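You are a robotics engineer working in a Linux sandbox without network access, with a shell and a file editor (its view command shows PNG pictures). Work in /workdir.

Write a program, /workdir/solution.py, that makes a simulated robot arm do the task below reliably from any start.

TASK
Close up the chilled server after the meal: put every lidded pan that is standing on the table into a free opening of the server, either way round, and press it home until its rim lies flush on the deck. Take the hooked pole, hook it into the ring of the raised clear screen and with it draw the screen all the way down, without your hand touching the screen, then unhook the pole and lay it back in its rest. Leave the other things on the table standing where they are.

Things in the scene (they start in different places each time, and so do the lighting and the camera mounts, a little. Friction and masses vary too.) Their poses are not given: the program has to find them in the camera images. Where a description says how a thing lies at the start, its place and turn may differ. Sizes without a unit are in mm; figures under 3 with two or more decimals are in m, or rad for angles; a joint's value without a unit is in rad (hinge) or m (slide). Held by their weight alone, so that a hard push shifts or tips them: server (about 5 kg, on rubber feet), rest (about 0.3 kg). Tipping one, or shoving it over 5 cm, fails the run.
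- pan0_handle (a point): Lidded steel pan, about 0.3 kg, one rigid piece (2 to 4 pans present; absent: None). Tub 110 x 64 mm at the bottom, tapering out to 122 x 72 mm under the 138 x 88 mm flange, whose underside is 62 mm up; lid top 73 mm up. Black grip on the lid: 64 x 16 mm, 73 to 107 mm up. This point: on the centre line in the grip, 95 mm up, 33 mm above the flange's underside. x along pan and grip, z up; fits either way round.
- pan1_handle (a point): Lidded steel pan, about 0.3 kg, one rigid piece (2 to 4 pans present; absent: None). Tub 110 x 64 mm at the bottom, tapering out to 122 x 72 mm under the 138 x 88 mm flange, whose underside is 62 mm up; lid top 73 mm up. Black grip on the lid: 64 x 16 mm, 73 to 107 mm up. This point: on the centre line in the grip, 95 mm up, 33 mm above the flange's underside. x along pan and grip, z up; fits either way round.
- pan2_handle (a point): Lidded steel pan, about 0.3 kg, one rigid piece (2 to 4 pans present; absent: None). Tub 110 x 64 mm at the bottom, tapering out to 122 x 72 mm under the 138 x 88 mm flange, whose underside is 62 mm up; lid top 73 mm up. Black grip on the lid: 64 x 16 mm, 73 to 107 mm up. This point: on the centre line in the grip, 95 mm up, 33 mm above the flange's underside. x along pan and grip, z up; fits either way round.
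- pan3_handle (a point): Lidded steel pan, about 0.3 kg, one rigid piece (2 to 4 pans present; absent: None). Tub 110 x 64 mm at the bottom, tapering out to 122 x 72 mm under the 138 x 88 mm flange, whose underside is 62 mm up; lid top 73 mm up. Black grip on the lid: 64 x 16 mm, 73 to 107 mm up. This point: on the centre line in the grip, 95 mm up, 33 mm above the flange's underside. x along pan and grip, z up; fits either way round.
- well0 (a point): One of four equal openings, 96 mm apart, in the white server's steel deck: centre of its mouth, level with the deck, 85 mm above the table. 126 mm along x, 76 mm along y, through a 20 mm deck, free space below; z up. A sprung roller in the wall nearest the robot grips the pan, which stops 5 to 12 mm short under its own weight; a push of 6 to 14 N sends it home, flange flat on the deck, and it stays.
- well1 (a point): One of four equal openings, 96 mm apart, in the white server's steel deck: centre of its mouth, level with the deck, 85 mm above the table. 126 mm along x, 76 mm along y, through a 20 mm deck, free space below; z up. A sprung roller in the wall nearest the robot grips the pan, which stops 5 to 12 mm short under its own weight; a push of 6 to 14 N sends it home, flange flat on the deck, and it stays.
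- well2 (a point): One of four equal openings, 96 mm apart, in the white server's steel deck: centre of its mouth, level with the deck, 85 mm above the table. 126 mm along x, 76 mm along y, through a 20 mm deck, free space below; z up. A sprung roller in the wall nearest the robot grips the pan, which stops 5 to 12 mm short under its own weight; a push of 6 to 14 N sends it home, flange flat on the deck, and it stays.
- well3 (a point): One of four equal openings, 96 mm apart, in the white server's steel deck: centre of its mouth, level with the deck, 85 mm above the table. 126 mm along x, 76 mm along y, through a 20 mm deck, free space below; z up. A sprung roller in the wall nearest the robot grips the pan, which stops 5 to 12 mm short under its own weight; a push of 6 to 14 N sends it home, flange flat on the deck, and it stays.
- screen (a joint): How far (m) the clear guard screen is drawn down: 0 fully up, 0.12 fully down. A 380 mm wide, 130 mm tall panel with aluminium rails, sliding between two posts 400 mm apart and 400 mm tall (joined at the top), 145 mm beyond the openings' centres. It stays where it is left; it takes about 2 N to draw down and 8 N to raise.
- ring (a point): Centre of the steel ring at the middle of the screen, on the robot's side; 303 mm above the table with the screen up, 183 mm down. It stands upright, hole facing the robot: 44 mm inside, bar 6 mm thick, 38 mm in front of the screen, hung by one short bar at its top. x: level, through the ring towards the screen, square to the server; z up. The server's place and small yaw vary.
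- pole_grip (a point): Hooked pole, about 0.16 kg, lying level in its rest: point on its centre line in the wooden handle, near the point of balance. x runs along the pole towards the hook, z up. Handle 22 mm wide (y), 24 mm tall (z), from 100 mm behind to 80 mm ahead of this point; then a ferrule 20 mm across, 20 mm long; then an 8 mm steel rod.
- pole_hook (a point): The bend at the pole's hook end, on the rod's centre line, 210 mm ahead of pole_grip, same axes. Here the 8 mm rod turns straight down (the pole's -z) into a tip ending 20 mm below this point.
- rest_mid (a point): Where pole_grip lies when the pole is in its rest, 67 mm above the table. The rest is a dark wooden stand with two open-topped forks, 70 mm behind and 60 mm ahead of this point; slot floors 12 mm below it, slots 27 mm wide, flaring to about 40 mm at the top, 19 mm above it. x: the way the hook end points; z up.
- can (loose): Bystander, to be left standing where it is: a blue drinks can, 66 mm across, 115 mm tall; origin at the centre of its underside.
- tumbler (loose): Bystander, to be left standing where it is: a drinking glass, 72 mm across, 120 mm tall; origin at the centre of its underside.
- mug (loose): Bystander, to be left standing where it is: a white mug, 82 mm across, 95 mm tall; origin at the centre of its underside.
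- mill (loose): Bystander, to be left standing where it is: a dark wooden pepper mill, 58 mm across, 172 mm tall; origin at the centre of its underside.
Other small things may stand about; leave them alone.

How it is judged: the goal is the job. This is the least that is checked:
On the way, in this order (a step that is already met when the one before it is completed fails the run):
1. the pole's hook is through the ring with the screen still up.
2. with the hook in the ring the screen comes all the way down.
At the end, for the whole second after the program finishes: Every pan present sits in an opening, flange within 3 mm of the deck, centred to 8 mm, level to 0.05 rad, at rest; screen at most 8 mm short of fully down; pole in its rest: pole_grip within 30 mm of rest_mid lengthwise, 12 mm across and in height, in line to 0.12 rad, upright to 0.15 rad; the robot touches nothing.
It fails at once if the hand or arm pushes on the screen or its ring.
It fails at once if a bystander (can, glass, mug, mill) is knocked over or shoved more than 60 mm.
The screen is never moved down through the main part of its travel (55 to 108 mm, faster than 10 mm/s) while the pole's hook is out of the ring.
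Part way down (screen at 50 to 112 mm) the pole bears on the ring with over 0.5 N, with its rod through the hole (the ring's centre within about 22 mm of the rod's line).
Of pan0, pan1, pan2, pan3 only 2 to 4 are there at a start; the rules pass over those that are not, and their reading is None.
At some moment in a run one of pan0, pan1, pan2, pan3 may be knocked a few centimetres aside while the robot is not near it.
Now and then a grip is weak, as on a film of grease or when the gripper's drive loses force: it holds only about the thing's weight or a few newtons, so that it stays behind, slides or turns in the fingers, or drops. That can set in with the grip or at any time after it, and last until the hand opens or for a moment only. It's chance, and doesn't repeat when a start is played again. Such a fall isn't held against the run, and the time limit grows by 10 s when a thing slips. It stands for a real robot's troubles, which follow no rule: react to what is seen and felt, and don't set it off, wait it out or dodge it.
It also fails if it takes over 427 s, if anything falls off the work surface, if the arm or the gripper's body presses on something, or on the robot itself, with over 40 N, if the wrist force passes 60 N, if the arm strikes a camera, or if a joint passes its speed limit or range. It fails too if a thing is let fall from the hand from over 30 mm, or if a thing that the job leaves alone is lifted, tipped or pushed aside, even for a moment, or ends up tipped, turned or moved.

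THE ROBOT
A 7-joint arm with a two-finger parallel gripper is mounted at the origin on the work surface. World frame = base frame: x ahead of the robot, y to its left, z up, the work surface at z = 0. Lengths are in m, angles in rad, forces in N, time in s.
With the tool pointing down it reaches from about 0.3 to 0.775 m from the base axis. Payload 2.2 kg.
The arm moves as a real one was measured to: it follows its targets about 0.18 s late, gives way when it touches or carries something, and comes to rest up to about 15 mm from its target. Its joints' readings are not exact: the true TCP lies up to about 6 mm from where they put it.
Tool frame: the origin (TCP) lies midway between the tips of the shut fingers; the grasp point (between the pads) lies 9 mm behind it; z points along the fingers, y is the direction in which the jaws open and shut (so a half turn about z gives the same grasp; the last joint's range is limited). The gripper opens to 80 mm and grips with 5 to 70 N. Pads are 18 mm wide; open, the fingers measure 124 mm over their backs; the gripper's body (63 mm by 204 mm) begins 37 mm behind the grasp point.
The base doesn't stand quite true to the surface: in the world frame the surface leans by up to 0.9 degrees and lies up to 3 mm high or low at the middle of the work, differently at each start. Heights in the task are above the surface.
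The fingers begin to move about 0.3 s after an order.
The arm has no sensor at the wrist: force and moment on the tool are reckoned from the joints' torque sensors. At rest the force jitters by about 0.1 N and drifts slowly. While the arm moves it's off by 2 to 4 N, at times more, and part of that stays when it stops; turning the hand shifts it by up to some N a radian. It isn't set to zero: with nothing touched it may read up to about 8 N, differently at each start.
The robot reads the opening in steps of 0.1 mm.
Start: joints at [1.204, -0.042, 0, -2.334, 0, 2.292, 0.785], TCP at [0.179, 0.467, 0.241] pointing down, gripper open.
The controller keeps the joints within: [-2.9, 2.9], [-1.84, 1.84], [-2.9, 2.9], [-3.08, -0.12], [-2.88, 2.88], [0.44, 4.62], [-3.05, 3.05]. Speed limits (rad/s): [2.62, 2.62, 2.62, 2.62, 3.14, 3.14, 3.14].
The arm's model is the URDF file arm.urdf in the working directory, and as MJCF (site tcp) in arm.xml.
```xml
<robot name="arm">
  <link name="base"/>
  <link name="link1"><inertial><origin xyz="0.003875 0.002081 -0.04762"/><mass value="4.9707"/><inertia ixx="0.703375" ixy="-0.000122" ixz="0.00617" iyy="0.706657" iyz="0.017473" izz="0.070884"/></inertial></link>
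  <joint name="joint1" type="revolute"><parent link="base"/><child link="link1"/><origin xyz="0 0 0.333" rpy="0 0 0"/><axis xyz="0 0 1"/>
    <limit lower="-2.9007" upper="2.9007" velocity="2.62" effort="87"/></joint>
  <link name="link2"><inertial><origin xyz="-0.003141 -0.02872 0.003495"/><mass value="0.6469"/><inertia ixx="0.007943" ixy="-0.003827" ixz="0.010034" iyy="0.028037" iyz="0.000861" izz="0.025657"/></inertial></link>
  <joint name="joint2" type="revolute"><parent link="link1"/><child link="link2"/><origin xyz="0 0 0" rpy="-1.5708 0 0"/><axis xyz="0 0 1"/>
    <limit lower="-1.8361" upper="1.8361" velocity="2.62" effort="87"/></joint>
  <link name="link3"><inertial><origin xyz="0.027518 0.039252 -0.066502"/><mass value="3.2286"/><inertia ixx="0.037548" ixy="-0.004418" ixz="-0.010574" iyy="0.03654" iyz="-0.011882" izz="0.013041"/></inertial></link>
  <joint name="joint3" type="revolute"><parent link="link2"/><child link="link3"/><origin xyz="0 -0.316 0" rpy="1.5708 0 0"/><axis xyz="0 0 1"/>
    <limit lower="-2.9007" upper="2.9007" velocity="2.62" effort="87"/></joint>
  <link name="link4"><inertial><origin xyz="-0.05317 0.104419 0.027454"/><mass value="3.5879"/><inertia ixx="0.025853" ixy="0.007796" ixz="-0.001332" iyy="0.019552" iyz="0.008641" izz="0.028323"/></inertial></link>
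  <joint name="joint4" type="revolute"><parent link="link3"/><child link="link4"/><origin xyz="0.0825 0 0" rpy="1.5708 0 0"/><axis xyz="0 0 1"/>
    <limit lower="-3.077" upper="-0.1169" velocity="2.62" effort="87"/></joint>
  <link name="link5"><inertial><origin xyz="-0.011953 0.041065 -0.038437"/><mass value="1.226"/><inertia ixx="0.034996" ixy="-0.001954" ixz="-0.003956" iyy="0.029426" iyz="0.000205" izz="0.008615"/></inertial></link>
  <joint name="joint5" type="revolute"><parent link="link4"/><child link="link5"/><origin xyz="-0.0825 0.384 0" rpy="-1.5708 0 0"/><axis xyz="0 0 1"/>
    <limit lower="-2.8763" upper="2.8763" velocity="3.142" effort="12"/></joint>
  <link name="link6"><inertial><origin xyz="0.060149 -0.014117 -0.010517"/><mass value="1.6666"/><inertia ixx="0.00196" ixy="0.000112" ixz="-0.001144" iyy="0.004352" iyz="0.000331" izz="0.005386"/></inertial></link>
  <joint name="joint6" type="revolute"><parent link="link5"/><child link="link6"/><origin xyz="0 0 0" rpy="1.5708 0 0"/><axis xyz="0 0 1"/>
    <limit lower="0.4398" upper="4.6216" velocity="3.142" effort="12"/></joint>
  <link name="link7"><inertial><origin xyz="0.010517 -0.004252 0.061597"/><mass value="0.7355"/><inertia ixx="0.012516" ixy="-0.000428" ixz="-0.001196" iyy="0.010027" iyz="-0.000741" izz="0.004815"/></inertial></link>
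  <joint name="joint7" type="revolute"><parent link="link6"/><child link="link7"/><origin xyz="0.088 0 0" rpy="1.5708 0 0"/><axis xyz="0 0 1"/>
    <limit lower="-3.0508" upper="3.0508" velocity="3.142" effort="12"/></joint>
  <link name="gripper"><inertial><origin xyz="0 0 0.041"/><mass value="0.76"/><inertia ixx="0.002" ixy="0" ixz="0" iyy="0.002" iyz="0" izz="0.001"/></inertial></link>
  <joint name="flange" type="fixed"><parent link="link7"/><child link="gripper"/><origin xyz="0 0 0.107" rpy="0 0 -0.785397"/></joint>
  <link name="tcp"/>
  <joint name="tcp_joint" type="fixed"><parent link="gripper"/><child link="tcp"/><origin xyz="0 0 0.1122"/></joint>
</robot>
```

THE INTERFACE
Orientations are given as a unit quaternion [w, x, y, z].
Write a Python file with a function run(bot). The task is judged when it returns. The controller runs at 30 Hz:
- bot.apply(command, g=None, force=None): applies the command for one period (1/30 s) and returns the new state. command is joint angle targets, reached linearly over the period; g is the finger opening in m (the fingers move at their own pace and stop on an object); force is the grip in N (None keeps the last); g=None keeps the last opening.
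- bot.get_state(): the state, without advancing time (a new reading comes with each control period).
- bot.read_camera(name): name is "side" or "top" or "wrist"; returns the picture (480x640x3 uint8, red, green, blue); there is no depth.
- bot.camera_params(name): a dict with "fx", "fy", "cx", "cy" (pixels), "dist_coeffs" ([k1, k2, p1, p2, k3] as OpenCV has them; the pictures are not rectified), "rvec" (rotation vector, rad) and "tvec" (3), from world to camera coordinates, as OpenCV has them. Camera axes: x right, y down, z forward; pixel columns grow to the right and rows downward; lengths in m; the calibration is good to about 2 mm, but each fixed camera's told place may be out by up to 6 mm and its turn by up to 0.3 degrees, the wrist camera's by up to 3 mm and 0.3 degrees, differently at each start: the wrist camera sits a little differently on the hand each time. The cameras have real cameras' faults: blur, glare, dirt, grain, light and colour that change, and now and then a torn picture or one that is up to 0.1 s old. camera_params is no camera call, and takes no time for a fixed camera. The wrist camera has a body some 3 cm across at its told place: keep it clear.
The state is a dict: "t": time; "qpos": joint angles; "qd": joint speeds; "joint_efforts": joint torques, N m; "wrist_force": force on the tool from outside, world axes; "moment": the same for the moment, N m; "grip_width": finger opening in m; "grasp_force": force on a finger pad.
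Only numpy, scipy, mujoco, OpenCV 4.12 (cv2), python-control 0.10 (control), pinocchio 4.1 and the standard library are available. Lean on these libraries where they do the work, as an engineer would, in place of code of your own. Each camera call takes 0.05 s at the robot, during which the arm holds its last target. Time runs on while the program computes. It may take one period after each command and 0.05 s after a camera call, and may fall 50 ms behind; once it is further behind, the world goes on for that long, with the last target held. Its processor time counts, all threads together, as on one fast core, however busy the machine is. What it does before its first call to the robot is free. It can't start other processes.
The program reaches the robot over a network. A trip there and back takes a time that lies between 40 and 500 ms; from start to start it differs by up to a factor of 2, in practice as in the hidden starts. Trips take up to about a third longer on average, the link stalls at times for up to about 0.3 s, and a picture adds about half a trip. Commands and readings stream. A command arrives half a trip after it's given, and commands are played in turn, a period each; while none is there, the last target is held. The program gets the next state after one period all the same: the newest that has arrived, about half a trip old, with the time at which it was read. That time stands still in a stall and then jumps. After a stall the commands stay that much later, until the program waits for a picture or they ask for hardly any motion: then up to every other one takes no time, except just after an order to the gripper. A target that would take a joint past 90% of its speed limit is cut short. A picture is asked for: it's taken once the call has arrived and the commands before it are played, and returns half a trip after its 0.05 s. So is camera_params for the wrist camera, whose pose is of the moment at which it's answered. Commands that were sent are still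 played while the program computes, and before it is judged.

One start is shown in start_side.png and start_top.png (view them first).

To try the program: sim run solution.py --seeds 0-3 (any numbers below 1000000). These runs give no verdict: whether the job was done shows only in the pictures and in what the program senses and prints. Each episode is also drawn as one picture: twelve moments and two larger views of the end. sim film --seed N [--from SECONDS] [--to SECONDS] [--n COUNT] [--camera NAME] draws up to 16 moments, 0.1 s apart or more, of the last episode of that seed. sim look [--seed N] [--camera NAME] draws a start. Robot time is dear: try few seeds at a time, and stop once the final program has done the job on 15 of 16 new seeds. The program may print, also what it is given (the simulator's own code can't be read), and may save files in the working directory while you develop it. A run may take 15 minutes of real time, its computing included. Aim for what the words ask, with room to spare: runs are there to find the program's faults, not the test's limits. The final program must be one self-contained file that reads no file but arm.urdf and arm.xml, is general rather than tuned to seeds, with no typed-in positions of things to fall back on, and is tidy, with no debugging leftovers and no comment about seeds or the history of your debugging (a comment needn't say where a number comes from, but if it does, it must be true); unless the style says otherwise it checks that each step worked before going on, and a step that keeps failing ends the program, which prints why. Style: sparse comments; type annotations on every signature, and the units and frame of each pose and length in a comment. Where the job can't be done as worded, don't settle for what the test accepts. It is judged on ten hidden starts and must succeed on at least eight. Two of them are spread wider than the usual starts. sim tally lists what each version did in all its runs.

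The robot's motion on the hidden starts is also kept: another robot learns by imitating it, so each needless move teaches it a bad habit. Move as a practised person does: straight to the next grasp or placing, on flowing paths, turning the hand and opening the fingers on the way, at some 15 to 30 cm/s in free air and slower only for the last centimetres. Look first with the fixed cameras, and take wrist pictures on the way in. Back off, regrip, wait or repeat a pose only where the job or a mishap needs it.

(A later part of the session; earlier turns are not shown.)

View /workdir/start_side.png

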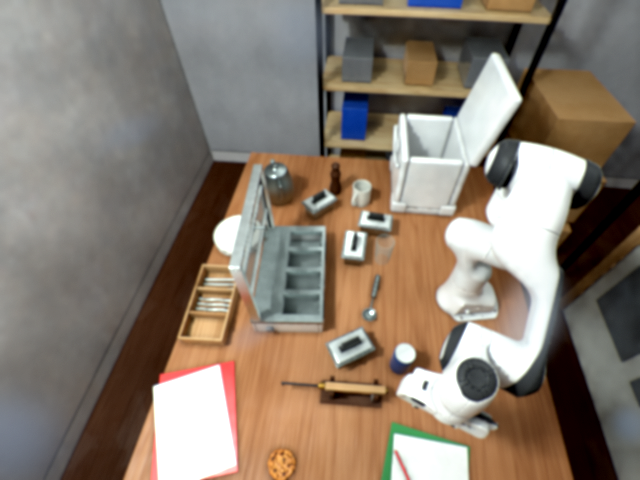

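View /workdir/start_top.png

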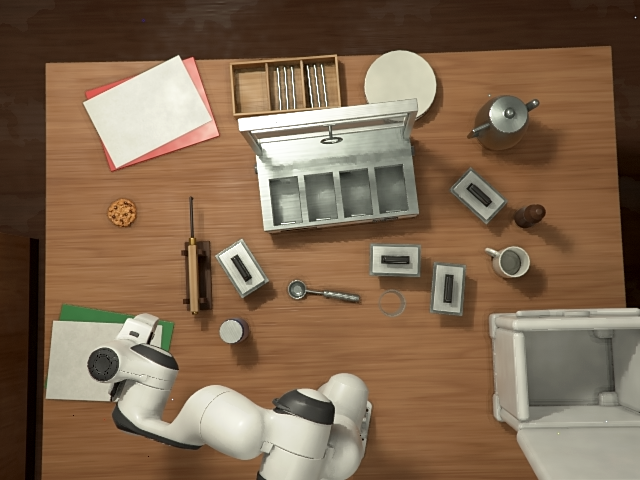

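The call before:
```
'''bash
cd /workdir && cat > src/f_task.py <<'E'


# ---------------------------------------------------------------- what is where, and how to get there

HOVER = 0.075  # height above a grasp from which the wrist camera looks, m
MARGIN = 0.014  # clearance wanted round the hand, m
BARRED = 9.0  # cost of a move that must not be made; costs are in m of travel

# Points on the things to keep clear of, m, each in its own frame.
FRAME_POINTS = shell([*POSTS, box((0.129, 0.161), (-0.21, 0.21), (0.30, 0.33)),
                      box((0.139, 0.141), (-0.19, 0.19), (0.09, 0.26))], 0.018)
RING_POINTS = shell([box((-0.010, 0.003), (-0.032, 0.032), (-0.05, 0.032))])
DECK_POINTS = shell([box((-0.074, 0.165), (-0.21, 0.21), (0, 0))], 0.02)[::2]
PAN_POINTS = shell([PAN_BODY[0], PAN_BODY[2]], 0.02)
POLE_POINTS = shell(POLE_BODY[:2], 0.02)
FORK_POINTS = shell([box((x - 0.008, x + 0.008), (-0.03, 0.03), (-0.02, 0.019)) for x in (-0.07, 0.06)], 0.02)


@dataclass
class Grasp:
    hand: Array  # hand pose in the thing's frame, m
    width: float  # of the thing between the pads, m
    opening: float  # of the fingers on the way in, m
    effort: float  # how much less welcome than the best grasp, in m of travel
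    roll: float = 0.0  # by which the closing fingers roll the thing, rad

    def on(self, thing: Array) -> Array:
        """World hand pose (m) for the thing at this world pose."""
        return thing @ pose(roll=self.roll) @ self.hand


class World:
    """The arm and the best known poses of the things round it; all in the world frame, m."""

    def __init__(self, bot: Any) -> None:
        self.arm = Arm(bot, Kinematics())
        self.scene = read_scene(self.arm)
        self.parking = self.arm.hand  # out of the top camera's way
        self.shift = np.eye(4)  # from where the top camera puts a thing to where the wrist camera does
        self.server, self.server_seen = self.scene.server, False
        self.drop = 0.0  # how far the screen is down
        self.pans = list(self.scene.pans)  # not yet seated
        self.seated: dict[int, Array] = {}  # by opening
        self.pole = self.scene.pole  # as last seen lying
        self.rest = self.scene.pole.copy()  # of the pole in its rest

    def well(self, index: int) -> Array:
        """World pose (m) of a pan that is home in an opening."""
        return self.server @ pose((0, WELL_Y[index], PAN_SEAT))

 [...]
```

        """The cheapest way to put the pan at this world pose (m) into each free opening."""
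        world, plans = self.world, []
        now, points, wells = hand_vector(self.arm.here), world.obstacles(pan), world.free_wells()
        ends, askew = list(product(wells, (0, np.pi))), tilt_of(pan) > 0.1
        for grasp in PAN_GRASPS + ASKEW_GRASPS * askew:
            boxes, pick = hand_boxes(grasp.opening)[:4], grasp.on(pan)
            places = [grasp.on(world.well(well) @ pose(yaw=turn)) for well, turn in ends]
            at_pick = grasp.effort + world.crowding([raised(pick, z) for z in (0, 0.06, 0.13)], boxes, points).max()
            at_pick += BARRED * (askew and not self.arm.reaches(pick))
            at_place = world.crowding([raised(place, z) for place in places for z in (0.04, 0.09)], boxes, points)
            a = hand_vector(pick)
            for (well, turn), place, crowding in zip(ends, places, at_place.reshape(-1, 2).max(1)):
                b = hand_vector(place)
                wound_up = sum(abs(v[3] - np.arctan2(v[1], v[0]) - np.pi / 4) > 2.7 for v in (a, b))
                turning = abs(a[3] - now[3]) + abs(b[3] - a[3]) + 0.5 * abs(b[3])
                stays = self.sunk(pan, well) and abs(b[3] - a[3]) < 1
                cost = at_pick + crowding + BARRED * wound_up + 0.08 * turning + distance(pick, place) ** 2 - 5 * stays
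                plans.append(PanPlan(cost, grasp, well, turn))
        return [min((plan for plan in plans if plan.well == well), key=lambda plan: plan.cost) for well in wells]

    def assign(self) -> PanPlan:
        """Plan for the first of the loose pans that leaves the others openings that suit them."""
        if len(self.world.pans) > len(self.world.free_wells()):
            raise Failure("there are more pans than free openings")
        plans = [self.plans_for(pan) for pan in self.world.pans]
        plan = plans[0][linear_sum_assignment([[plan.cost for plan in row] for row in plans])[1][0]]
        say("plan", "%.3f" % plan.cost, hand_vector(plan.grasp.hand), plan.well, plan.turn)  #DEV
        if plan.cost >= BARRED:
            raise Failure("there is no room for the hand at a pan")
        return plan

    def approach(self) -> PanPlan | None:
        """Go above the nearest loose pan and find it in the wrist picture; None if it is not there."""
        world = self.world
        world.pans.sort(key=lambda pan: distance(pan, self.arm.here))
        plan, told = self.assign(), world.pans[0]
        world.travel(raised(plan.grasp.on(told), HOVER), world.floor() + 0.04, hand_boxes(plan.grasp.opening),
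                     world.obstacles(), cue=(0.4, plan.grasp.opening))
        for half in (0.075, 0.11):
            seen = see_pan(self.arm.look(), [told], half, list(world.seated.values()))
            if seen is not None:
                break
        else:
            return None
        knocked = distance(told, seen) > (0.014 if world.server_seen else 0.020) or abs(offset(told, seen)[5]) > 0.12
        say("moved", offset(told, seen), knocked)  #DEV
        if not knocked:
            world.adopt(told, seen)
        world.pans[0] = seen
        return self.assign() if knocked else plan

    def lost(self) -> bool:
        """Whether the pan has left the fingers; notes its place for as long as it has not."""
        if self.arm.width <= self.width - 0.006:
            return True
        self.last_held = self.arm.hand @ self.held
        return False

    def see_held(self, view: View, doubt: bool) -> bool:
        """Refine the gripped pan's pose; doubt: it may have turned in the fingers. False if it is not seen."""
        hand, steps = self.arm.hand, spread(0.004, 0.001)
        found = best_fit(view, PAN.edges, hand @ shifts(steps, steps, steps) @ self.held,
                         slack(self.held, (0.002, 0.002, 0.002), (0.005, 0.008, 0.008)), PAN.solids, tries=3)
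        log("held", view, found, PAN.edges)  #DEV
        if doubt or found.score < 0.7:
            slipped = self.world.see_slipped(view, PAN, inv(hand) @ found.pose, 0.4, 0.012, 0.02)
            found = slipped if slipped.score > found.score + 0.07 else found
        if found.score > 0.55:
            self.held = inv(hand) @ found.pose
        return found.score > 0.55

    def hand_at(self, plan: PanPlan, height: float) -> Array:
        """World hand pose (m) with the gripped pan height (m) above its seat."""
        return self.world.well(plan.well) @ pose((0, 0, height), plan.turn) @ inv(self.held)

    def short(self, plan: PanPlan) -> float:
        """How far (m) the gripped pan is above its seat."""
        return offset(self.world.well(plan.well), self.arm.hand @ self.held)[2]

    def seat(self, pan: Array, plan: PanPlan) -> bool:
        """Take the pan at this world pose (m) to its opening and press it home; False if the grip fails."""
        arm, self.last_held = self.arm, pan
        self.world.grip(pan, plan.grasp)
        if not arm.grips(plan.grasp.width):
            return False
        self.held = inv(plan.grasp.hand @ shifted(offset(plan.grasp.on(pan), arm.hand)[:3] * (1, 0, 1)))
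        self.width, free_force = arm.width, arm.force[2]
        if (self.sunk(pan, plan.well) and arm.move([(self.hand_at(plan, 0), 0.04)], 0.4, stop=self.lost, free=0)
                and self.press(plan, free_force)):
            return True
        return self.bring(plan) and self.insert(plan, doubt=tilt_of(pan) > 0.06)

    def bring(self, plan: PanPlan) -> bool:
        """Carry the pan over its opening; one whose grip feels weak as it rises is set down again."""
        world, arm, pick = self.world, self.arm, self.arm.hand
        arm.order(lift=PAN_WEIGHT)
        if world.travel(self.hand_at(plan, POISE), world.floor() + 0.022 + PAN_HEIGHT - self.held[2, 3],
                        [*hand_boxes(self.width), *placed(self.held, PAN_BODY[:2])], world.obstacles(),
                        stop=lambda: self.lost() or (arm.weak and distance(arm.hand, pick) < 0.01)):
            return True
        if not self.lost():
            over = raised(pick, max(0, arm.here[2, 3] - pick[2, 3]))
            arm.move([(over, 0.2), (pick, 0.14)], 0.4, stop=self.lost, free=0)
        return False

    def insert(self, plan: PanPlan, doubt: bool) -> bool:
        """Lower the pan into its opening and press it home; False if it is lost."""
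        world, arm = self.world, self.arm

        def blocked() -> bool:
            return self.lost() or (self.short(plan) > 0.03 and arm.force[2] - free_force > 12)

        for attempt in range(ATTEMPTS):
            view = arm.look()
            if self.lost():
                return False
            seen = self.see_held(view, doubt or attempt > 0 or arm.weak)
            world.see_server(view, placed(arm.hand @ self.held, PAN_BODY))
            if not (seen and world.server_seen):
                continue
            free_force = arm.force[2]
            legs = [(self.hand_at(plan, height), speed)
                    for height, speed in ((0.072, 0.08), (0.055, 0.06), (0.012, 0.11), (0, 0.07))]
            lowered = arm.move(legs, 0.35, stop=blocked, free=0.4)
            if arm.wait(1.0 if lowered else PERIOD, lambda: self.short(plan) < 0.024) and self.press(plan, free_force):
                return True
            if self.lost():
                return False
            arm.order(lift=PAN_WEIGHT)
            if not arm.move([(self.hand_at(plan, POISE), 0.12)], 0.4, stop=self.lost, free=0):
                return False
        raise Failure("a pan will not go into its opening")

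    def press(self, plan: PanPlan, free_force: float) -> bool:
        """Press until the pan bears the push with its flange on the deck. free_force: world z, untouched, N."""
        arm, home = self.arm, self.world.well(plan.well)
        for push in (PRESS, PRESS + 7, PRESS + 14):
            if self.lost() or self.short(plan) > 0.025:
                break
            arm.order(lift=-push)
            arm.wait(0.35)
            self.see_held(arm.look(), push > PRESS)
            pan = inv(home) @ arm.hand @ self.held
            say("short", pan[:3, 3], tilt_of(pan), "F %.1f" % (arm.force[2] - free_force))  #DEV
            flush = pan[2, 3] < 0.004 and norm(pan[:2, 3]) < 0.008 and tilt_of(pan) < 0.05
            if flush and arm.force[2] - free_force > 18 and not self.lost():
                self.world.seated[plan.well] = home
                return True
        return False

    def find_fallen(self) -> Array | None:
        """World pose (m) of the pan that left the fingers: on the table, or askew on the deck or in an opening."""
        world, arm = self.world, self.arm
        spot, others = world.table(PAN_HEIGHT, self.last_held), [*world.pans, *world.seated.values()]
        x, y, _ = carry(inv(world.server), spot[:3, 3])
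        on_deck = inside(world.server, CABINET, spot[:3, 3], 0.02)
        low = 0.255 if on_deck else np.clip(self.last_held[2, 3] + 0.06, 0.18, 0.25)
        askew = [raised(spot, z) @ pose(pitch=pitch, roll=roll)
                 for z, pitch, roll in product((0, 0.025, 0.05, DECK_HEIGHT), spread(0.5, 0.25), spread(1.0, 0.2))]
        for aside, height in ((0, low), (0.06, 0.255), (-0.06, 0.255)):
            place = carry(world.server, np.array([min(x, -0.02) if on_deck else x, y + aside, height - DECK_HEIGHT]))
            world.travel(pose(place, yaw_of(arm.here)), place[2], hand_boxes(arm.width), world.obstacles())
            view = arm.look()
            for planes in [askew] if on_deck else [[spot], askew]:
                seen = see_pan(view, planes, 0.11, others)
                if seen is not None:
                    return seen
        return None

    def seat_all(self) -> None:
        world, plan, mishaps = self.world, None, 0
        while world.pans:
            plan = plan or self.approach()
            owed, fallen = 0, None
            if plan is not None:
                owed = len(world.pans)
                seated = self.seat(world.pans.pop(0), plan)
                self.arm.release(plan.grasp.opening)
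                if seated:
                    plan = None
                    continue
                print("A pan was not held firmly")
                say("pan lost at", self.last_held[:3, 3], "w", self.arm.width)  #DEV
                fallen = self.find_fallen()
            mishaps += 1
            if mishaps > 2 * ATTEMPTS:
                raise Failure("the pans keep getting away")
            if fallen is None:
                plan = None
                world.list_pans(world.survey())
                if len(world.pans) < owed:
                    raise Failure("a pan has fallen and is not to be found standing anywhere")
            else:
                world.pans.insert(0, fallen)
                plan = self.assign()


# ---------------------------------------------------------------- drawing the screen

THREAD = 0.009  # the rod above the ring's centre when the hook is centred in the hole, m
BEARING = 0.018  # the rod below the ring's centre when it bears on the ring, m
HOOK_DEPTH = 0.017  # the hook beyond the ring, m
FLEX = 0.003  # how far hand, pole and ring give way in the draw, m
DOWN = TRAVEL - 0.004  # drop from which the screen counts as down, m
RIGHTING = 0.96  # roll that takes a pole on its side past tipping upright, rad
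POLE_OPENING = 0.050  # m
# Best at the point of balance with the hand tipped up, so that the wrist camera looks ahead.
POLE_GRASPS = [Grasp(shifted((x, 0, z - PAD)) @ swing(-pitch), 0.022, POLE_OPENING,
                     0.35 - pitch + 4 * abs(x) + 30 * (z - 0.003) + 2 * abs(roll), roll)
               for pitch, x, z, roll in product((0.35, 0.26, 0.13, 0), (0, 0.02, 0.035, -0.02, -0.04),
                                                (0.003, 0.008), (0, -0.17, 0.17))]


@dataclass
class Hold:
    """The pole in the fingers."""
    pose: Array  # hand frame, m
    width: float  # between the pads, m
    marks: Array  # its markings when last found

    @property
    def on_side(self) -> bool:
        """The handle is 2 mm taller than it is wide."""
        return self.width > 0.023

    def lost(self, arm: Arm) -> bool:
        return arm.width < self.width - 0.005

    def boxes(self) -> list[Box]:
        """Hand and pole; hand frame, m."""
        return [*hand_boxes(self.width), *placed(self.pose, POLE_BODY)]

    def hook_at(self, ring: Array, hand: Array) -> Array:
        """Offset (m, rad) of the pole's bend from the ring, in the ring's frame, for these world poses."""
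        return offset(ring, hand @ self.pose @ shifted((HOOK, 0, 0)))

    def hand_for(self, ring: Array, ahead: float, up: float, pitch: float = 0.0) -> Array:
        """World hand pose (m) with the pole pitched (rad) and its bend ahead of and above (m) world pose ring."""
        return ring @ pose((ahead, 0, up), pitch=pitch) @ shifted((-HOOK, 0, 0)) @ inv(self.pose)


def markings(view: View, pole: Array) -> Array:
    """The steps of colour from handle to rod along the top of a pole at this world pose (m), as a unit vector."""
    colour = view.tint(pole, np.arange(0.055, 0.120, 0.0005), spread(0.003, 0.001), 0.009).mean(1)
    steps = (colour[4:] - colour[:-4]).ravel()
    return steps / (norm(steps) + 1e-9)


def tip_side(view: View, pole: Array) -> int:
    """If the pole at this world pose (m) lies on its side: 1 for the hook's tip along its y, -1 for against."""
    def colour(x: float, y: float) -> Array:
        """Round a point (m) in the pole's frame."""
        return view.tint(pole @ shifted((x, y, 0)), spread(0.003, 0.001), spread(0.003, 0.001), 0).mean((0, 1))

    steel = colour(HOOK - 0.01, 0)
    return min((-1, 1), key=lambda side: norm(colour(HOOK, 0.015 * side) - steel)
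               / norm(colour(HOOK + 0.012, 0.015 * side) - steel))


def rail_plainness(view: View, ring: Array) -> float:
    """How much more even in colour the screen's rail is than what lies below it, -1 to 1; ring: world pose, m."""
    ys = np.r_[np.arange(-0.17, -0.03, 0.004), np.arange(0.03, 0.17, 0.004)]
    below, front, top = (np.std(view.tint(ring, (x,), ys, z) @ (1, 0, -1)) + 0.01
                         for x, z in ((0.033, -0.101), (0.033, -0.090), (0.038, -0.083)))
    return float(np.tanh(np.log(below / max(front, top))))


class ScreenJob:
    def __init__(self, world: World) -> None:
        self.world, self.arm = world, world.arm
        self.grasp = POLE_GRASPS[0]
        self.side = 1  # tip_side of the pole as last seen lying

    def choose_grasp(self) -> None:
        """The best grasp that is clear where the pole lies and at its rest, and reaches the lowered ring."""
        world = self.world
        picks, lays = ([grasp.on(place) for grasp in POLE_GRASPS] for place in (world.pole, world.rest))
        costs = world.crowding(picks + lays, hand_boxes(POLE_OPENING), world.obstacles(world.pole))
        costs = costs.reshape(2, -1).max(0)
        costs += [grasp.effort + 3 * max(0, tilt_of(pick) - 0.42) for grasp, pick in zip(POLE_GRASPS, picks)]
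        lowest = world.ring(TRAVEL) @ shifted((-HOOK - 0.03, 0, 0))
        for margin, number in product((0.14, 0.06), np.argsort(costs)):
            hands = picks[number], lowest @ POLE_GRASPS[number].hand
            if costs[number] < BARRED and all(self.arm.reaches(hand, margin) for hand in hands):
                self.grasp = POLE_GRASPS[number]
                say("pole grasp", hand_vector(self.grasp.hand), self.grasp.roll, costs[number])  #DEV
                return
        raise Failure("there is no grasp of the pole that is clear and within reach")

    def hover(self, pole: Array) -> None:
        """Go above the pole at this world pose (m), tipped up so that the wrist camera sees the hook."""
        world = self.world
        spot = pole @ shifted((max(0, self.grasp.hand[0, 3]), 0, HOVER + 0.004))
        hand = next(filter(self.arm.reaches, (spot @ pose(pitch=-pitch) for pitch in (0.35, 0.26, 0.13))), spot)
        world.travel(hand, world.floor() + 0.025, hand_boxes(POLE_OPENING), world.obstacles(world.pole),
                     cue=(0.4, POLE_OPENING))

    def find_pole(self, planes: Sequence[Array], half: float) -> bool:
        """Look down for the pole, about in line with one of the world poses planes and within half (m) of it."""
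        world = self.world
        steps = shifts(spread(0.012, 0.001), spread(0.002, 0.001), spread(0.016, 0.002))
        sigma = (0.004, 0.004, 0.006, 0.003, 0.004 if len(planes) == 1 else 0.05, 0.03)
        for _ in range(2):
            view = self.arm.look()
            matches = [search(view, POLE, plane, (half, half), spread(0.2, 0.02), 0.002)[0] for plane in planes]
            fits = [best_fit(view, POLE.edges, guess @ steps, sigma, tries=4)
                    for score, guess in sorted(matches, key=lambda match: -match[0])[:12] if score > 0.7]
            for found in sorted(fits, key=lambda f: -f.score):
                log("pole %.2f" % max(m[0] for m in matches), view, found, POLE.edges); say("pole vs rest", offset(world.rest, found.pose))  #DEV
                tail_height = offset(world.server, found.pose @ shifted((-0.1, 0, 0)))[2] + DECK_HEIGHT
                if found.support > 0.4 and found.score > 0.56 and tail_height > 0.002:
                    world.pole, self.side = found.pose, tip_side(view, found.pose)
                    return True
        return False

    def pole_rests(self) -> bool:
        away = np.abs(offset(self.world.rest, self.world.pole))
        return bool(np.all(away < (0.02, 0.009, 0.010, 0.1, 0.06, 0.08)))

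    def find_fallen_pole(self) -> None:
        """Find the pole wherever it lies, go above it and choose how to take it."""
        world, top = self.world, self.world.survey()
        score, guess = max((search_table(top, POLE, height, np.arange(-np.pi, np.pi, 0.035))[0]
                            for height in (0.02, 0.08)), key=lambda match: match[0])
        say("fallen pole", score, hand_vector(guess))  #DEV
        if score < 0.7:
            raise Failure("the pole has fallen where it cannot be seen")
        world.pole = world.table(POLE_HEIGHT, world.shift @ guess)
        self.choose_grasp()
        self.hover(raised(world.pole, 0.025))
        planes = [world.table(height, world.pole) @ pose(pitch=pitch)
                  for height, pitch in product(np.arange(0.015, 0.14, 0.02), spread(0.48, 0.08))]
        if not self.find_pole(planes, 0.05):
            raise Failure("the pole has fallen so that it cannot be made out")
        self.choose_grasp()

    def pick(self) -> Hold | None:
        """Grip the pole; None if the grip misses or feels weak."""
        arm, grasp, lying = self.arm, self.grasp, self.world.pole
        self.world.grip(lying, grasp)
        arm.wait(0.35)
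        view = arm.look()
        if not arm.grips(grasp.width):
            print("The pole was not held firmly")
            arm.release(POLE_OPENING)
            return None
        log_grasp(arm, grasp.on(lying))  #DEV
        pole = arm.hand @ inv(grasp.hand @ nudge(offset(grasp.on(lying), arm.hand) * (1, 0, 1, 0, 1, 0)))
        found = best_fit(view, POLE.edges, pole @ shifts(spread(0.003, 0.001), spread(0.003, 0.001), (0,)),
                         (0.002, 0.003, 0.0007, 0.003, 0.001, 0.006))
        log("gripped", view, found, POLE.edges)  #DEV
        if found.support > 0.45:
            pole = found.pose
        arm.order(lift=POLE_WEIGHT)
        return Hold(inv(arm.hand) @ pole, arm.width, markings(view, pole))

    def check_hold(self, view: View, hold: Hold) -> bool:
        """Bring hold up to date; False if the grip is weak or the pole has slipped or is gone."""
        arm, expected = self.arm, self.arm.hand @ hold.pose
        if hold.lost(arm):
            return False
        found = fit(view, POLE.edges, expected, (0.0004, 0.001, 0.0003, 0.003, 0.01, 0.004), reach=4)
        slide = max(spread(0.02, 0.0005), key=lambda x: hold.marks @ markings(view, found.pose @ shifted((x, 0, 0))))
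        log("hold", view, found, POLE.edges); say("change", offset(expected, found.pose), "slide %.4f" % slide)  #DEV
        if found.support >= 0.4 and abs(slide) <= 0.0015 and abs(offset(expected, found.pose)[4]) <= 0.025:
            hold.pose = inv(arm.hand) @ found.pose
            return not arm.weak
        print("The pole slipped in the fingers")
        found = self.world.see_slipped(view, POLE, hold.pose, 1.0, 0.04, 0.016)
        say("slip", offset(expected, found.pose))  #DEV
        if found.support > 0.4:
            hold.pose, hold.marks = inv(arm.hand) @ found.pose, markings(view, found.pose)
        return False

    def see_screen(self, view: View, hold: Hold, reach: float) -> Array | None:
        """World pose (m) of the ring, with the screen within reach (m) of where it is thought to be."""
        world, hidden = self.world, placed(self.arm.hand @ hold.pose, POLE_BODY)
        world.see_server(view, hidden)
        edges = SCREEN[view.sees(carry(world.ring(world.drop), SCREEN[:, :3]), hidden)]
        if len(edges) < 60:
            return None
        drops = np.arange(max(world.drop - reach, 0) - 0.003, min(world.drop + reach, TRAVEL) + 0.003, 0.001)
        rings = np.array([world.ring(drop) for drop in drops])
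        scores = view.match(edges, rings) + [0.2 * rail_plainness(view, ring) for ring in rings]
        found = fit(view, SCREEN, rings[np.argmax(scores)], (0.0005, 0.002, 0.003, 0.005, 0.002, 0.003),
                    blockers=hidden, reach=3)
        log("screen %.4f" % -offset(world.ring(0), found.pose)[2], view, found, SCREEN)  #DEV
        if found.support < 0.3 or found.score < 0.38:
            return None
        world.drop = -offset(world.ring(0), found.pose)[2]
        return found.pose

    def vantage(self, hold: Hold) -> Array:
        """World hand pose (m) short of the ring, tipped up so that the wrist camera sees the screen's rail."""
        ring = self.world.ring(self.world.drop)
        ready, rail = hold.hand_for(ring, -0.04, 0.02), carry(ring, np.array([0.043, 0, -0.083]))
        pitches = (0.58, 0.5, 0.42, 0.35, 0.26) if self.world.drop < 0.05 else (0.35, 0.26, 0.13)
        hands = (raised(pose(ready[:3, 3], yaw_of(ring), -pitch), up)
                 for up, pitch in product(np.arange(0, 0.13, 0.03), pitches))
        return next((hand for hand in hands if self.arm.row_of(hand, rail) > 15 and self.arm.reaches(hand)), ready)

    def hook(self, hold: Hold) -> Array | None:
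        """Thread the hook and return the ring's world pose (m); None if that fails or the screen is down."""
        world, arm = self.world, self.arm
        if not world.travel(self.vantage(hold), world.floor() + 0.04, hold.boxes(), world.obstacles(world.pole),
                            stop=lambda: arm.weak):
            return None
        for reach in (0.04, 0.04, TRAVEL):
            view = arm.look()
            if not self.check_hold(view, hold):
                return None
            ring = self.see_screen(view, hold, reach)
            if ring is None:
                continue
            if world.drop >= DOWN:
                return None
            free_force = arm.force
            legs = [(hold.hand_for(ring, -0.032, THREAD), 0.15), (hold.hand_for(ring, HOOK_DEPTH, THREAD), 0.06)]
            if arm.move(legs, 0.4, stop=lambda: hold.lost(arm) or (free_force - arm.force) @ ring[:3, 0] > 9):
                if not self.check_hold(arm.look(), hold):
                    self.unhook(hold, ring)
                    return None
                bend = hold.hook_at(ring, arm.hand)
                say("hook vs ring", bend)  #DEV
                if bend[0] > 0.009 and norm(bend[1:3]) < 0.019:
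                    return ring
            back = arm.here @ hold.pose @ shifted((-0.05, 0, 0)) @ inv(hold.pose)
            if not arm.move([(back, 0.08), (self.vantage(hold), 0.15)], 0.4, stop=lambda: hold.lost(arm), free=0):
                return None
        print("The hook did not go through the ring")
        world.drop = 0.0  # next time, look from where the whole travel is in view
        return None

    def draw(self, hold: Hold, ring: Array) -> None:
        """Draw the screen down by the hooked ring, at this world pose (m), and unhook."""
        world, arm, hands = self.world, self.arm, []
        top = ring @ shifted((0, 0, world.drop))
        bottom = top @ shifted((0, 0, -TRAVEL))

        def weak() -> bool:
            hands.append(arm.hand)
            return arm.weak

        for overshoot in (0.017, 0.025, 0.033):
            legs = [(hold.hand_for(ring, HOOK_DEPTH, -BEARING), 0.09),
                    (hold.hand_for(bottom, HOOK_DEPTH, 0.005 - BEARING), 0.12),
                    (hold.hand_for(bottom, HOOK_DEPTH, -BEARING - overshoot), 0.06)]
            if arm.move(legs, 0.4, stop=weak, free=0):
                arm.move([(hold.hand_for(bottom, HOOK_DEPTH, THREAD), 0.1)], 0.3, stop=weak, free=0)
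            view = arm.look()
            steady = self.check_hold(view, hold)
            # The rod's lowest place tells roughly how far the screen came; the picture settles it.
            lowest = inv(top) @ min([*hands, arm.hand], key=lambda hand: hand[2, 3]) @ hold.pose
            rod_height = lowest[2, 3] - lowest[0, 3] * lowest[2, 0] / lowest[0, 0]
            world.drop = float(np.clip(-rod_height - BEARING - FLEX, world.drop, TRAVEL))
            say("drop by touch", -rod_height - BEARING - FLEX)  #DEV
            seen = self.see_screen(view, hold, 0.018) is not None
            ring = top @ shifted((0, 0, -world.drop))
            if world.drop >= DOWN or not steady:
                break
        if steady and not seen:
            self.unhook(hold, ring, [(self.vantage(hold), 0.15)])
            seen = self.see_screen(arm.look(), hold, 0.018) is not None
        else:
            self.unhook(hold, ring)
        if not seen:
            world.drop = min(world.drop, DOWN - 0.001)

    def unhook(self, hold: Hold, ring: Array, onward: Sequence[Leg] = ()) -> None:
        """Level the pole about its hook, centre that in the ring (world pose, m), draw it out and go on."""
        arm, legs = self.arm, []
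        if hold.lost(arm):
            return
        ahead, *_, pitch, _ = hold.hook_at(ring, arm.here)
        if ahead > -0.008:
            legs = [(hold.hand_for(ring, HOOK_DEPTH, THREAD, share * pitch), 0.1)
                    for share in np.linspace(1, 0, 2 + int(abs(pitch) / 0.12))[1:]]
            if abs(pitch) > 0.05:
                arm.move(legs, 0.3, free=0)
                legs = []
        arm.move([*legs, (hold.hand_for(ring, -0.03, THREAD), 0.09), *onward], 0.3, stop=lambda: hold.lost(arm), free=0)

    def laying(self, hold: Hold) -> Array:
        """World hand pose (m) that puts the pole in its rest; one that swung in the fingers may swing part way back."""
        world = self.world
        exact = world.rest @ pose(roll=-RIGHTING * self.side if hold.on_side else self.grasp.roll) @ inv(hold.pose)
        if abs(offset(inv(self.grasp.hand), hold.pose)[4]) < 0.05:
            return exact
        turns = spread(0.7, 0.05)
        hands = [exact @ swing(turn) for turn in turns]
        costs = world.crowding(hands, hand_boxes(POLE_OPENING), world.obstacles(world.pole))
        costs += [3 * abs(turn) + BARRED * (abs(hand_vector(hand)[4]) > 0.42) for turn, hand in zip(turns, hands)]
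        return hands[np.argmin(costs)]

    def lay(self, hold: Hold) -> bool:
        """Lay the pole in its rest and let go; False if it is lost on the way."""
        world, arm, place = self.world, self.arm, self.laying(hold)
        if hold.on_side and world.crowding([place], hold.boxes()[:4], world.obstacles(world.pole, world.rest))[0] > 1:
            raise Failure("there is no room to turn the fallen pole upright")
        if not hold.lost(arm) and world.travel(raised(place, 0.05), world.floor() + 0.045, hold.boxes(),
                                               world.obstacles(world.pole), stop=lambda: hold.lost(arm)):
            self.check_hold(arm.look(), hold)
            if not hold.lost(arm):
                place = self.laying(hold)
                legs = [(raised(place, 0.035), 0.1), (raised(place, 0.01), 0.08), (raised(place, -0.001), 0.05)]
                arm.move(legs, 0.4, free=0.4)
        laid, world.pole = not hold.lost(arm), world.rest.copy()
        arm.release(POLE_OPENING)
        if laid and hold.on_side:
            arm.move([(arm.here @ shifted((0, 0, 0.04)), 0.1)], 0.3)
        return laid

    def close(self) -> None:
        """From above the pole in its rest: draw the screen down with it and put it back."""
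        world = self.world
        if not self.find_pole([world.table(POLE_HEIGHT, world.rest)], 0.04):
            raise Failure("the pole is not in its rest")
        world.shift, world.rest = shifted((world.pole - world.scene.pole)[:3, 3]), world.pole.copy()
        for _ in range(2 * ATTEMPTS):
            ready, hold = self.pole_rests(), self.pick()
            if hold is not None and ready and not hold.on_side and world.drop < DOWN:
                ring = self.hook(hold)
                if ring is not None:
                    self.draw(hold, ring)
            laid = hold is not None and self.lay(hold)
            self.hover(world.rest)
            if laid and hold.on_side:
                continue  # it lies half turned in the forks, and the next grip squares it
            if not self.find_pole([world.rest], 0.04):
                self.find_fallen_pole()
            elif laid and self.pole_rests() and world.drop >= DOWN:
                return
        raise Failure("the screen will not come down" if world.drop < DOWN else "the pole will not stay in its rest")


# ---------------------------------------------------------------- the job

def close_up(world: World) -> None:
    pans, screen = PanJob(world), ScreenJob(world)
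    for _ in range(ATTEMPTS):
        pans.seat_all()
        screen.choose_grasp()
        screen.hover(world.pole)
        world.list_pans(world.arm.look("top"))
        if not world.pans or not world.free_wells():
            screen.close()
            return
    raise Failure("pans keep turning up on the table")


def run(bot: Any) -> None:
    try:
        close_up(World(bot))
    except Failure as reason:
        print(f"Stopped: {reason}")
    else:
        print("Done: pans seated, screen down, pole in its rest")
E
cat > /tmp/e13.py <<'E'
exec(open('dev/rep.py').read())
rep('a_head.py','''def nudge(''','''def shifts(xs: Vec, ys: Vec, zs: Vec) -> Array:
    """Poses of a grid of shifts (m)."""
    return np.array([shifted(xyz) for xyz in product(xs, ys, zs)])


def nudge(''')
rep('a_head.py','''def spread(''','''def distance(a: Array, b: Array) -> float:
    """Between two world poses as seen from above, m."""
    return float(norm((a - b)[:2, 3]))


def spread(''')
rep('a_head.py','''def yaw_of(frame: Array) -> float:
''','''def yaw_of(frame: Array) -> float:
    """Heading (rad) of a pose's x axis in its parent frame."""
''')
rep('a_head.py','''def tilt_of(frame: Array) -> float:
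''','''def tilt_of(frame: Array) -> float:
    """Angle (rad) between a pose's z axis and its parent's."""
''')
rep('a_head.py','''-> list[Box]:
    return''','''-> list[Box]:
    """Boxes (m) given in a frame, expressed in that frame's parent."""
    return''')
rep('a_head.py','''Lengths are in m, angles in rad, forces in N, times in s. A pose is a 4x4 matrix, in the
world (robot base) frame unless its comment names another frame.''','''The fixed cameras find everything roughly; the wrist camera refines each thing on the way in.
Lengths are in m, angles in rad, forces in N, times in s. A pose is a 4x4 matrix, in the
world (robot base) frame unless its comment names another frame.''')
rep('a_head.py','# hand pose to pass;','# world hand pose to pass, m;')
# models
rep('b_models.py','''    """Outline samples from a to b (m). Columns: point, direction, signed radius of a rounded edge, dark to the left."""''',
'''    """Outline samples from a to b, in the thing's frame, m.

    Columns: point, direction, signed radius of a rounded edge, 1 if the picture is dark to the left.
    """''')
between('b_models.py','PAN_BODY =','# Pole frame','''PAN_BODY = [box((-0.069, 0.069), (-0.044, 0.044), (-0.033, -0.022)),
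            box((-0.058, 0.058), (-0.034, 0.034), (-0.095, -0.033)),
            box((-0.032, 0.032), (-0.008, 0.008), (-0.022, 0.012))]  # lid, tub, grip
BLACK_PLATE = rectangle(0.038, 0.0113, (0, 0, -0.0228), step=0.003) + np.eye(8)[7]
PAN = Model(
    np.vstack([rectangle(0.069, 0.044, (0, 0, -0.0313)), rectangle(0.0608, 0.0356, (0, 0, -0.023)), BLACK_PLATE,
               rectangle(0.028, 0.004, (0, 0, 0.007), 0.004, step=0.006)]),
    [box((-0.060, 0.060), (-0.035, 0.035), (-0.031, -0.0243)),
     box((-0.031, 0.031), (-0.0075, 0.0075), (-0.022, 0.003))],
    np.vstack([rectangle(0.069, 0.044, (0, 0, -0.027), step=0.016),
               rectangle(0.034, 0.010, (0, 0, -0.005), step=0.012)]),
    np.vstack([dots((-0.024, -0.012, 0, 0.012, 0.024), (0,), -0.005, -0.5),
               dots((-0.03, 0, 0.03), (-0.025, 0.025), -0.027, 0.25),
               dots((-0.051, 0.051), (-0.02, 0, 0.02), -0.027, 0.25)]))

''')
between('b_models.py','POLE_BODY =','# The two by','''POLE_BODY = [box((-0.105, 0.100), (-0.011, 0.011), (-0.012, 0.012)),
             box((0.100, HOOK), (-0.004, 0.004), (-0.004, 0.004)),
             box((HOOK - 0.004, HOOK + 0.004), (-0.004, 0.004), (-0.024, 0.004))]  # handle, rod, tip
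POLE_STEPS = np.vstack([line((0.0757, -0.007, 0.009), (0.0757, 0.007, 0.009), -0.003, step=0.001),
                        line((0.0997, -0.004, 0.0095), (0.0997, 0.004, 0.0095), step=0.0005)])  # ends of the ferrule
BEND = circle(0, 0, 108, -0.004)[np.arange(-18, 19)] + HOOK * np.eye(8)[0]
POLE = Model(
    np.vstack([rod((0.103, 0, 0), (HOOK, 0, 0), 0.004, 0.003), rod((0.082, 0, 0), (0.098, 0, 0), 0.010, 0.002),
               rectangle(0.0862, 0.008, (-0.011, 0, 0.009), 0.003, step=0.004), POLE_STEPS, BEND]),
    [],
    np.vstack([rectangle(0.090, 0.011, (-0.010, 0, 0.005), step=0.011)]
              + [line((0.104, y, 0.005), (HOOK, y, 0.005), step=0.012) for y in (-0.005, 0.005)]),
    np.vstack([dots(np.linspace(0.11, 0.205, 9), (0,), 0.005, -0.5),
               dots(np.linspace(-0.09, 0.09, 10), (0,), 0.005, 0.5)]))

''')
for a,b in (('# Server frame: on','# Server frame, m: on'),('# Screen frame: the','# Screen frame, m: the'),('# Pan frame: the','# Pan frame, m: the'),('# Pole frame: the','# Pole frame, m: the'),
  ("frames at the centre of the underside.","frames (m) at the centre of the underside."),('every other loose thing is at most this tall','the other bystanders are at most this tall, m\n'),
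  ('DECK_HEIGHT = 0.085','DECK_HEIGHT = 0.085  # above the table'),('PAN_HEIGHT = 0.095','PAN_HEIGHT = 0.095  # above the table'),('POLE_HEIGHT = 0.067','POLE_HEIGHT = 0.067  # above the table when in the rest'),('HOOK = 0.210','HOOK = 0.210  # x of the bend')):rep('b_models.py',a,b)
# vision
rep('c_vision.py','''    def sees(self''','''    def tint(self, frame: Array, xs: Vec, ys: Vec, z: float) -> Array:
        """Log colour on a level grid of points (m) in the frame of this world pose."""
        grid = np.stack(np.meshgrid(xs, ys, [z], indexing="ij"), -1)[:, :, 0]
        return np.log(self.sample(self.project(carry(frame, grid))) + 8)

    def sees(self''')
rep('c_vision.py','''            outer, inner = (self.sample(pixels[:, dark] + side * run_px[:, dark, ::-1] * [-1, 1]).mean(-1) + 8 for side in (2, -2))
''','''            normal = run_px[:, dark, ::-1] * [-1, 1]
            outer, inner = (self.sample(pixels[:, dark] + side * normal).mean(-1) + 8 for side in (2, -2))
''')
rep('c_vision.py','''with the pose of the camera that took it.''','''with the world pose (m) of the camera that took it.''')
rep('c_vision.py','block this view','block this view; world frame, m')
rep('c_vision.py','of an outline at one or more poses.','of an outline at one or more world poses.')
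rep('c_vision.py','at each of the poses;','at each of the world poses (m);')
rep('c_vision.py','xy plane of pose grid:','xy plane of world pose grid:')
rep('c_vision.py','''-> Array:
    return inv(nudge''','''-> Array:
    """World frame, m."""
    return inv(nudge''')
rep('c_vision.py','''    pose: Array
''','''    pose: Array  # world frame, m
''')
rep('c_vision.py','how far off pose start may be','how far off world pose start may be')
rep('c_vision.py','other boxes, world frame.','other boxes, world frame; m.')
s=open('src/c_vision.py').read()
s=s.replace('shifts, along =','reaches, along =').replace('shifts[2:-3]','reaches[2:-3]').replace('shifts[:, None]','reaches[:, None]').replace('spread: float = 0.8','blur: float = 0.8').replace('(0, 0), spread)','(0, 0), blur)')
s=s.replace('"""Best (score, pose) matches in the xy plane of pose centre, within +-half (m), turned by one of yaws (rad)."""','"""Best (score, world pose) matches in the xy plane of world pose centre, within +-half (m), at yaws (rad)."""')
s=s.replace('guesses: Sequence[Array], sigma','guesses: Array, sigma').replace('    guesses = np.array(guesses)\n','').replace('of the guessed poses that','of the guessed world poses (m) that')
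s+='''

def slack(held: Array, along: Vec, about: Vec) -> Array:
    """Sigma for fitting a thing at held (hand frame), from its play along (m) and about (rad) the hand's axes."""
    axes = np.abs(held[:3, :3].T)
    return np.r_[axes @ along, axes @ about]

'''
open('src/c_vision.py','w').write(s)
# arm
rep('d_arm.py','''def hand_vector(hand: Array) -> Array:
    """x, y, z (m), yaw, pitch, roll (rad) of a hand pose, with the yaw unwound as the last joint needs it."""''','''def swing(pitch: float) -> Array:
    """Pose (hand frame, m) of a turn by pitch (rad) about the line between the pads."""
    return pose((0, 0, PAD), pitch=pitch) @ shifted((0, 0, -PAD))


def hand_vector(hand: Array) -> Array:
    """x, y, z (m), yaw, pitch, roll (rad) of a world hand pose, with the yaw unwound as the last joint needs it."""''')
rep('d_arm.py','''def track_poses(track: Array) -> Array:
''','''def track_poses(track: Array) -> Array:
    """World poses (m) of hand vectors."""
''')
rep('d_arm.py','from pose start through','from world pose start (m) through')
rep('d_arm.py','"""Hand poses from start to end, bowed aside by bulge (m, world axes) and as far as it takes to clear the base."""','"""World hand poses from start to end, bowed aside by bulge (m) and as far as it takes to clear the base."""')
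rep('d_arm.py','''    def hand(self, q: Array) -> Array:
''','''    def hand(self, q: Array) -> Array:
        """World hand pose (m) at joint angles q (rad)."""
''')
rep('d_arm.py','"""Origins (m) of','"""World origins (m) of')
rep('d_arm.py','Joint angles for a hand pose; the spare freedom untwists upper arm and forearm at rate relax.','Joint angles (rad) for a world hand pose (m); the spare freedom untwists the arm at rate relax.')
rep('d_arm.py','''    return [box((-0.0315, 0.0315), (-0.102, 0.102), (0.046, 0.112)), box((0.053, 0.090), (-0.021, 0.015), (0.074, 0.112)),
            box((-0.048, 0.048), (-0.100, 0.048), (0.112, 0.170)), box((-0.055, 0.055), (-0.055, 0.055), (0.170, 0.300)),
''','''    return [box((-0.0315, 0.0315), (-0.102, 0.102), (0.046, 0.112)),
            box((0.053, 0.090), (-0.021, 0.015), (0.074, 0.112)),
            box((-0.048, 0.048), (-0.100, 0.048), (0.112, 0.170)),
            box((-0.055, 0.055), (-0.055, 0.055), (0.170, 0.300)),
''')
rep('d_arm.py','Gripper body, camera, wrist and fingers in the hand frame; opening in m.','Gripper body, camera, wrist (two boxes) and fingers at this opening; hand frame, m.')
rep('d_arm.py','camera sees, hand frame; opening in m.','camera sees at this opening; hand frame, m.')
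rep('d_arm.py','# wrist camera, hand frame','# wrist camera; hand frame, m')
rep('d_arm.py','"""As last read."""','"""World pose (m) as last read."""')
rep('d_arm.py','"""Hand pose from which','"""World hand pose (m) from which')
rep('d_arm.py','''    def q(self) -> Array:
''','''    def q(self) -> Array:
        """Joint angles as last read, rad."""
''')
rep('d_arm.py','''    def width(self) -> float:
''','''    def width(self) -> float:
        """Between the fingers, m."""
''')
rep('d_arm.py','Whether a hand pose leaves','Whether a world hand pose (m) leaves')
rep('d_arm.py','from a hand pose."""','from a world hand pose."""')
rep('d_arm.py','''        self.state = self.bot.apply(np.clip(q + np.linalg.solve(spring, torque), low + 0.02, high - 0.02), **self.gripper)
        self.gripper = {}''','''        target = np.clip(q + np.linalg.solve(spring, torque), low + 0.02, high - 0.02)
        self.state, self.gripper = self.bot.apply(target, **self.gripper), {}''')
rep('d_arm.py','''# Spring, damper and friction model of the arm's response: joint terms, terms at the flange, N m.''','''# Model of the arm's response, in SI units: springs and dampers at the joints and at the flange; joint friction.''')
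rep('d_arm.py','PERIOD = 1 / 30','PERIOD = 1 / 30  # s')
rep('d_arm.py','''        self.wait(FINGER_DELAY + 0.1)
''','''        self.wait(FINGER_DELAY + 0.1)

''')
# scene
rep('e_scene.py','HALF_TURN = np.arange(-15, 15) * np.pi / 30','HALF_TURN = np.arange(-15, 15) * np.pi / 30  # rad')
rep('e_scene.py','Points (m) covering the faces of boxes.','Points (m) covering the faces of boxes, in the boxes\' parent frame.')
rep('e_scene.py','''        near = points[np.all((points > (frames[:, :3, 3] - reach).min(0)) & (points < (frames[:, :3, 3] + reach).max(0)), 1)]
''','''        low, high = (frames[:, :3, 3] - reach).min(0), (frames[:, :3, 3] + reach).max(0)
        near = points[np.all((points > low) & (points < high), 1)]
''')
between('e_scene.py','def find_pans','    return [pan for','''def search_table(top: View, model: Model, height: float, yaws: Vec, count: int = 1) -> list[tuple[float, Array]]:
    """Best (score, world pose) matches anywhere in front of the robot, at a height (m) and one of yaws (rad)."""
    return search(top, model, pose((0.47, 0, height)), (0.32, 0.64), yaws, count=count)


def find_pans(top: View, server: Array) -> list[Array]:
    """World poses (m) of the pans that stand on the table, beside the server at this world pose."""
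    found = search_table(top, PAN, PAN_HEIGHT, HALF_TURN, count=8)
''')
rep('e_scene.py','each of feet (m)','each of feet (world, m)')
rep('e_scene.py','''    def light(points: Array) -> Array:
''','''    def light(points: Array) -> Array:
        """At world points, m."""
''')
rep('e_scene.py','''Its poses carry the top camera's error of place."""''','''Its world poses (m) carry the top camera's error of place."""''')
rep('e_scene.py','''        score, self.server = search(top, SERVER, pose((0.57, 0, DECK_HEIGHT)), (0.2, 0.35), np.arange(-0.5, 0.5, 0.025))[0]
''','''        ahead = pose((0.57, 0, DECK_HEIGHT))
        score, self.server = search(top, SERVER, ahead, (0.2, 0.35), spread(0.5, 0.025))[0]
''')
rep('e_scene.py','search(top, POLE, pose((0.45, 0, POLE_HEIGHT)), (0.25, 0.62), np.arange(-0.9, 0.9, 0.03))[0]','search_table(top, POLE, POLE_HEIGHT, spread(0.9, 0.03))[0]')
rep('e_scene.py','search(top, CAN, pose((0.42, 0, 0)), (0.33, 0.62), [0])','search_table(top, CAN, 0, [0])')
rep('e_scene.py','search(top, MILL, pose((0.45, 0, 0)), (0.3, 0.65), [0], count=60)','search_table(top, MILL, 0, [0], count=60)')
rep('e_scene.py','''                 (self.can, box((-0.03, 0.03), (-0.03, 0.03), (0, 0))), *((pan, PAN_BODY[0]) for pan in self.pans)]''','''                 (self.can, box((-0.03, 0.03), (-0.03, 0.03), (0, 0))), *((pan, PAN_BODY[0]) for pan in self.pans)]''')
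rep('e_scene.py','"""Round from above,','"""World pose (m) of what is round from above,')
rep('e_scene.py','''        slack = np.array([(0.006 * i, 0.008 * j, 0) for i, j in product(range(-2, 3), repeat=2)])
        scores = 2 * scores + upright_darkness(side, feet + slack).max(1) + upright_darkness(top, feet + slack / 3).max(1) / 2
''','''        play = shifts(spread(0.012, 0.006), spread(0.016, 0.008), (0,))[:, :3, 3]
        scores = (2 * scores + upright_darkness(side, feet + play).max(1)
                  + upright_darkness(top, feet + play / 3).max(1) / 2)
''')
rep('e_scene.py','''large things that are not wood-coloured, taken to be tall. joints: the arm's, m."""''','''large things that are not wood-coloured, taken to be tall.

        joints: world points (m) along the arm, which is left out.
        """''')
rep('e_scene.py','''        mask = (grey > 0.55) & ~self.taken(plan, 0.02) & ~inside(self.server, box((0.1, 0.3), (-0.27, 0.27), (0, 0)), plan, 0)
''','''        behind_server = inside(self.server, box((0.1, 0.3), (-0.27, 0.27), (0, 0)), plan, 0)
        mask = (grey > 0.55) & ~self.taken(plan, 0.02) & ~behind_server
''')
rep('e_scene.py','''        return np.vstack([rim + rays * (min(z, 0.2) - 0.12) + [0, 0, max(z - 0.2, 0)] for z in np.arange(0.13, 0.32, 0.03)])''','''        return np.vstack([rim + rays * (min(z, 0.2) - 0.12) + [0, 0, max(z - 0.2, 0)]
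                          for z in np.arange(0.13, 0.32, 0.03)])''')
rep('e_scene.py','"""Surface points (m) of','"""World points (m) on')
rep('e_scene.py','''        mill = [circle(r, z, 16)[:, :3] for r, z in''','''        mill = [circle(r, z, 16)[:, :3]
                for r, z in''')
E
python /tmp/e13.py; sh build.sh; awk 'length>120{print FNR": "length}' solution.py; wc -l solution.py; python -m pyflakes solution.py 2>&1 | head -3
python - <<'E'
import ast,re
src=open('/workdir/solution.py').read();t=ast.parse(src)
for n in ast.walk(t):
    if isinstance(n,ast.FunctionDef):
        a=n.args;bad=[x.arg for x in a.args+a.kwonlyargs+[y for y in(a.vararg,a.kwarg) if y] if x.annotation is None and x.arg!='self']
        if bad or n.returns is None:print('ann',n.name,bad)
names=[n.name for n in ast.walk(t) if isinstance(n,(ast.FunctionDef,ast.ClassDef))]+[x.id for n in t.body if isinstance(n,ast.Assign) for x in ast.walk(n.targets[0]) if isinstance(x,ast.Name)]+[(a.asname or a.name) for n in t.body if isinstance(n,(ast.Import,ast.ImportFrom)) for a in n.names]
print('unused',[n for n in set(names) if len(re.findall(r'\b'+n+r'\b',src))<2])
E
sed -i 's/Job.seat_pans/PanJob.seat_all/; s/Job.adopt/World.adopt/; s/Job.__init__/World.__init__/g; s/Job.choose_pole_grasp/ScreenJob.choose_grasp/' dev/tail.py
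python - <<'E'
exec(open('/workdir/dev/lib.py').read())
new=dict(globals());old={};import glob
exec(''.join(l for f in sorted(glob.glob('/tmp/src_backup/*.py')) for l in open(f) if '#DEV' not in l),old)
P=pickle.load(open('/workdir/data/pairs.pkl','rb'));print(type(P));print(open('/workdir/dev/tscene.py').read())
E
```

```text
1597 solution.py
unused ['run']
<class 'dict'>
exec(open('solution.py').read())
import pickle,time
C=pickle.load(open('data/pairs.pkl','rb'));K=Kinematics();K.hand(np.array([1.204,-0.042,0,-2.334,0,2.292,0.785]));out=[]
for s in sorted(C):
    D=C[s];V=[View(D[c][0],D[c+'_p']) for c in('top','side')];t=time.process_time();S=Scene(*V,K.data.xpos.copy());t=time.process_time()-t
    print(s,len(S.pans),S.mill[:2,3].round(2),len(S.bulk),round(t,2),end=' | ')
    im=V[0].image.clip(0,255).astype('u1')[...,::-1].copy()
    for u in V[0].project(np.vstack([S.bulk,S.loose_points()])):cv2.circle(im,tuple(u.round().astype(int)),1,(0,255,0),-1)
    out.append(cv2.resize(im,(480,360)))
cv2.imwrite('data/z.png',np.vstack([np.hstack(out[i:i+4]) for i in range(0,16,4)]))
```

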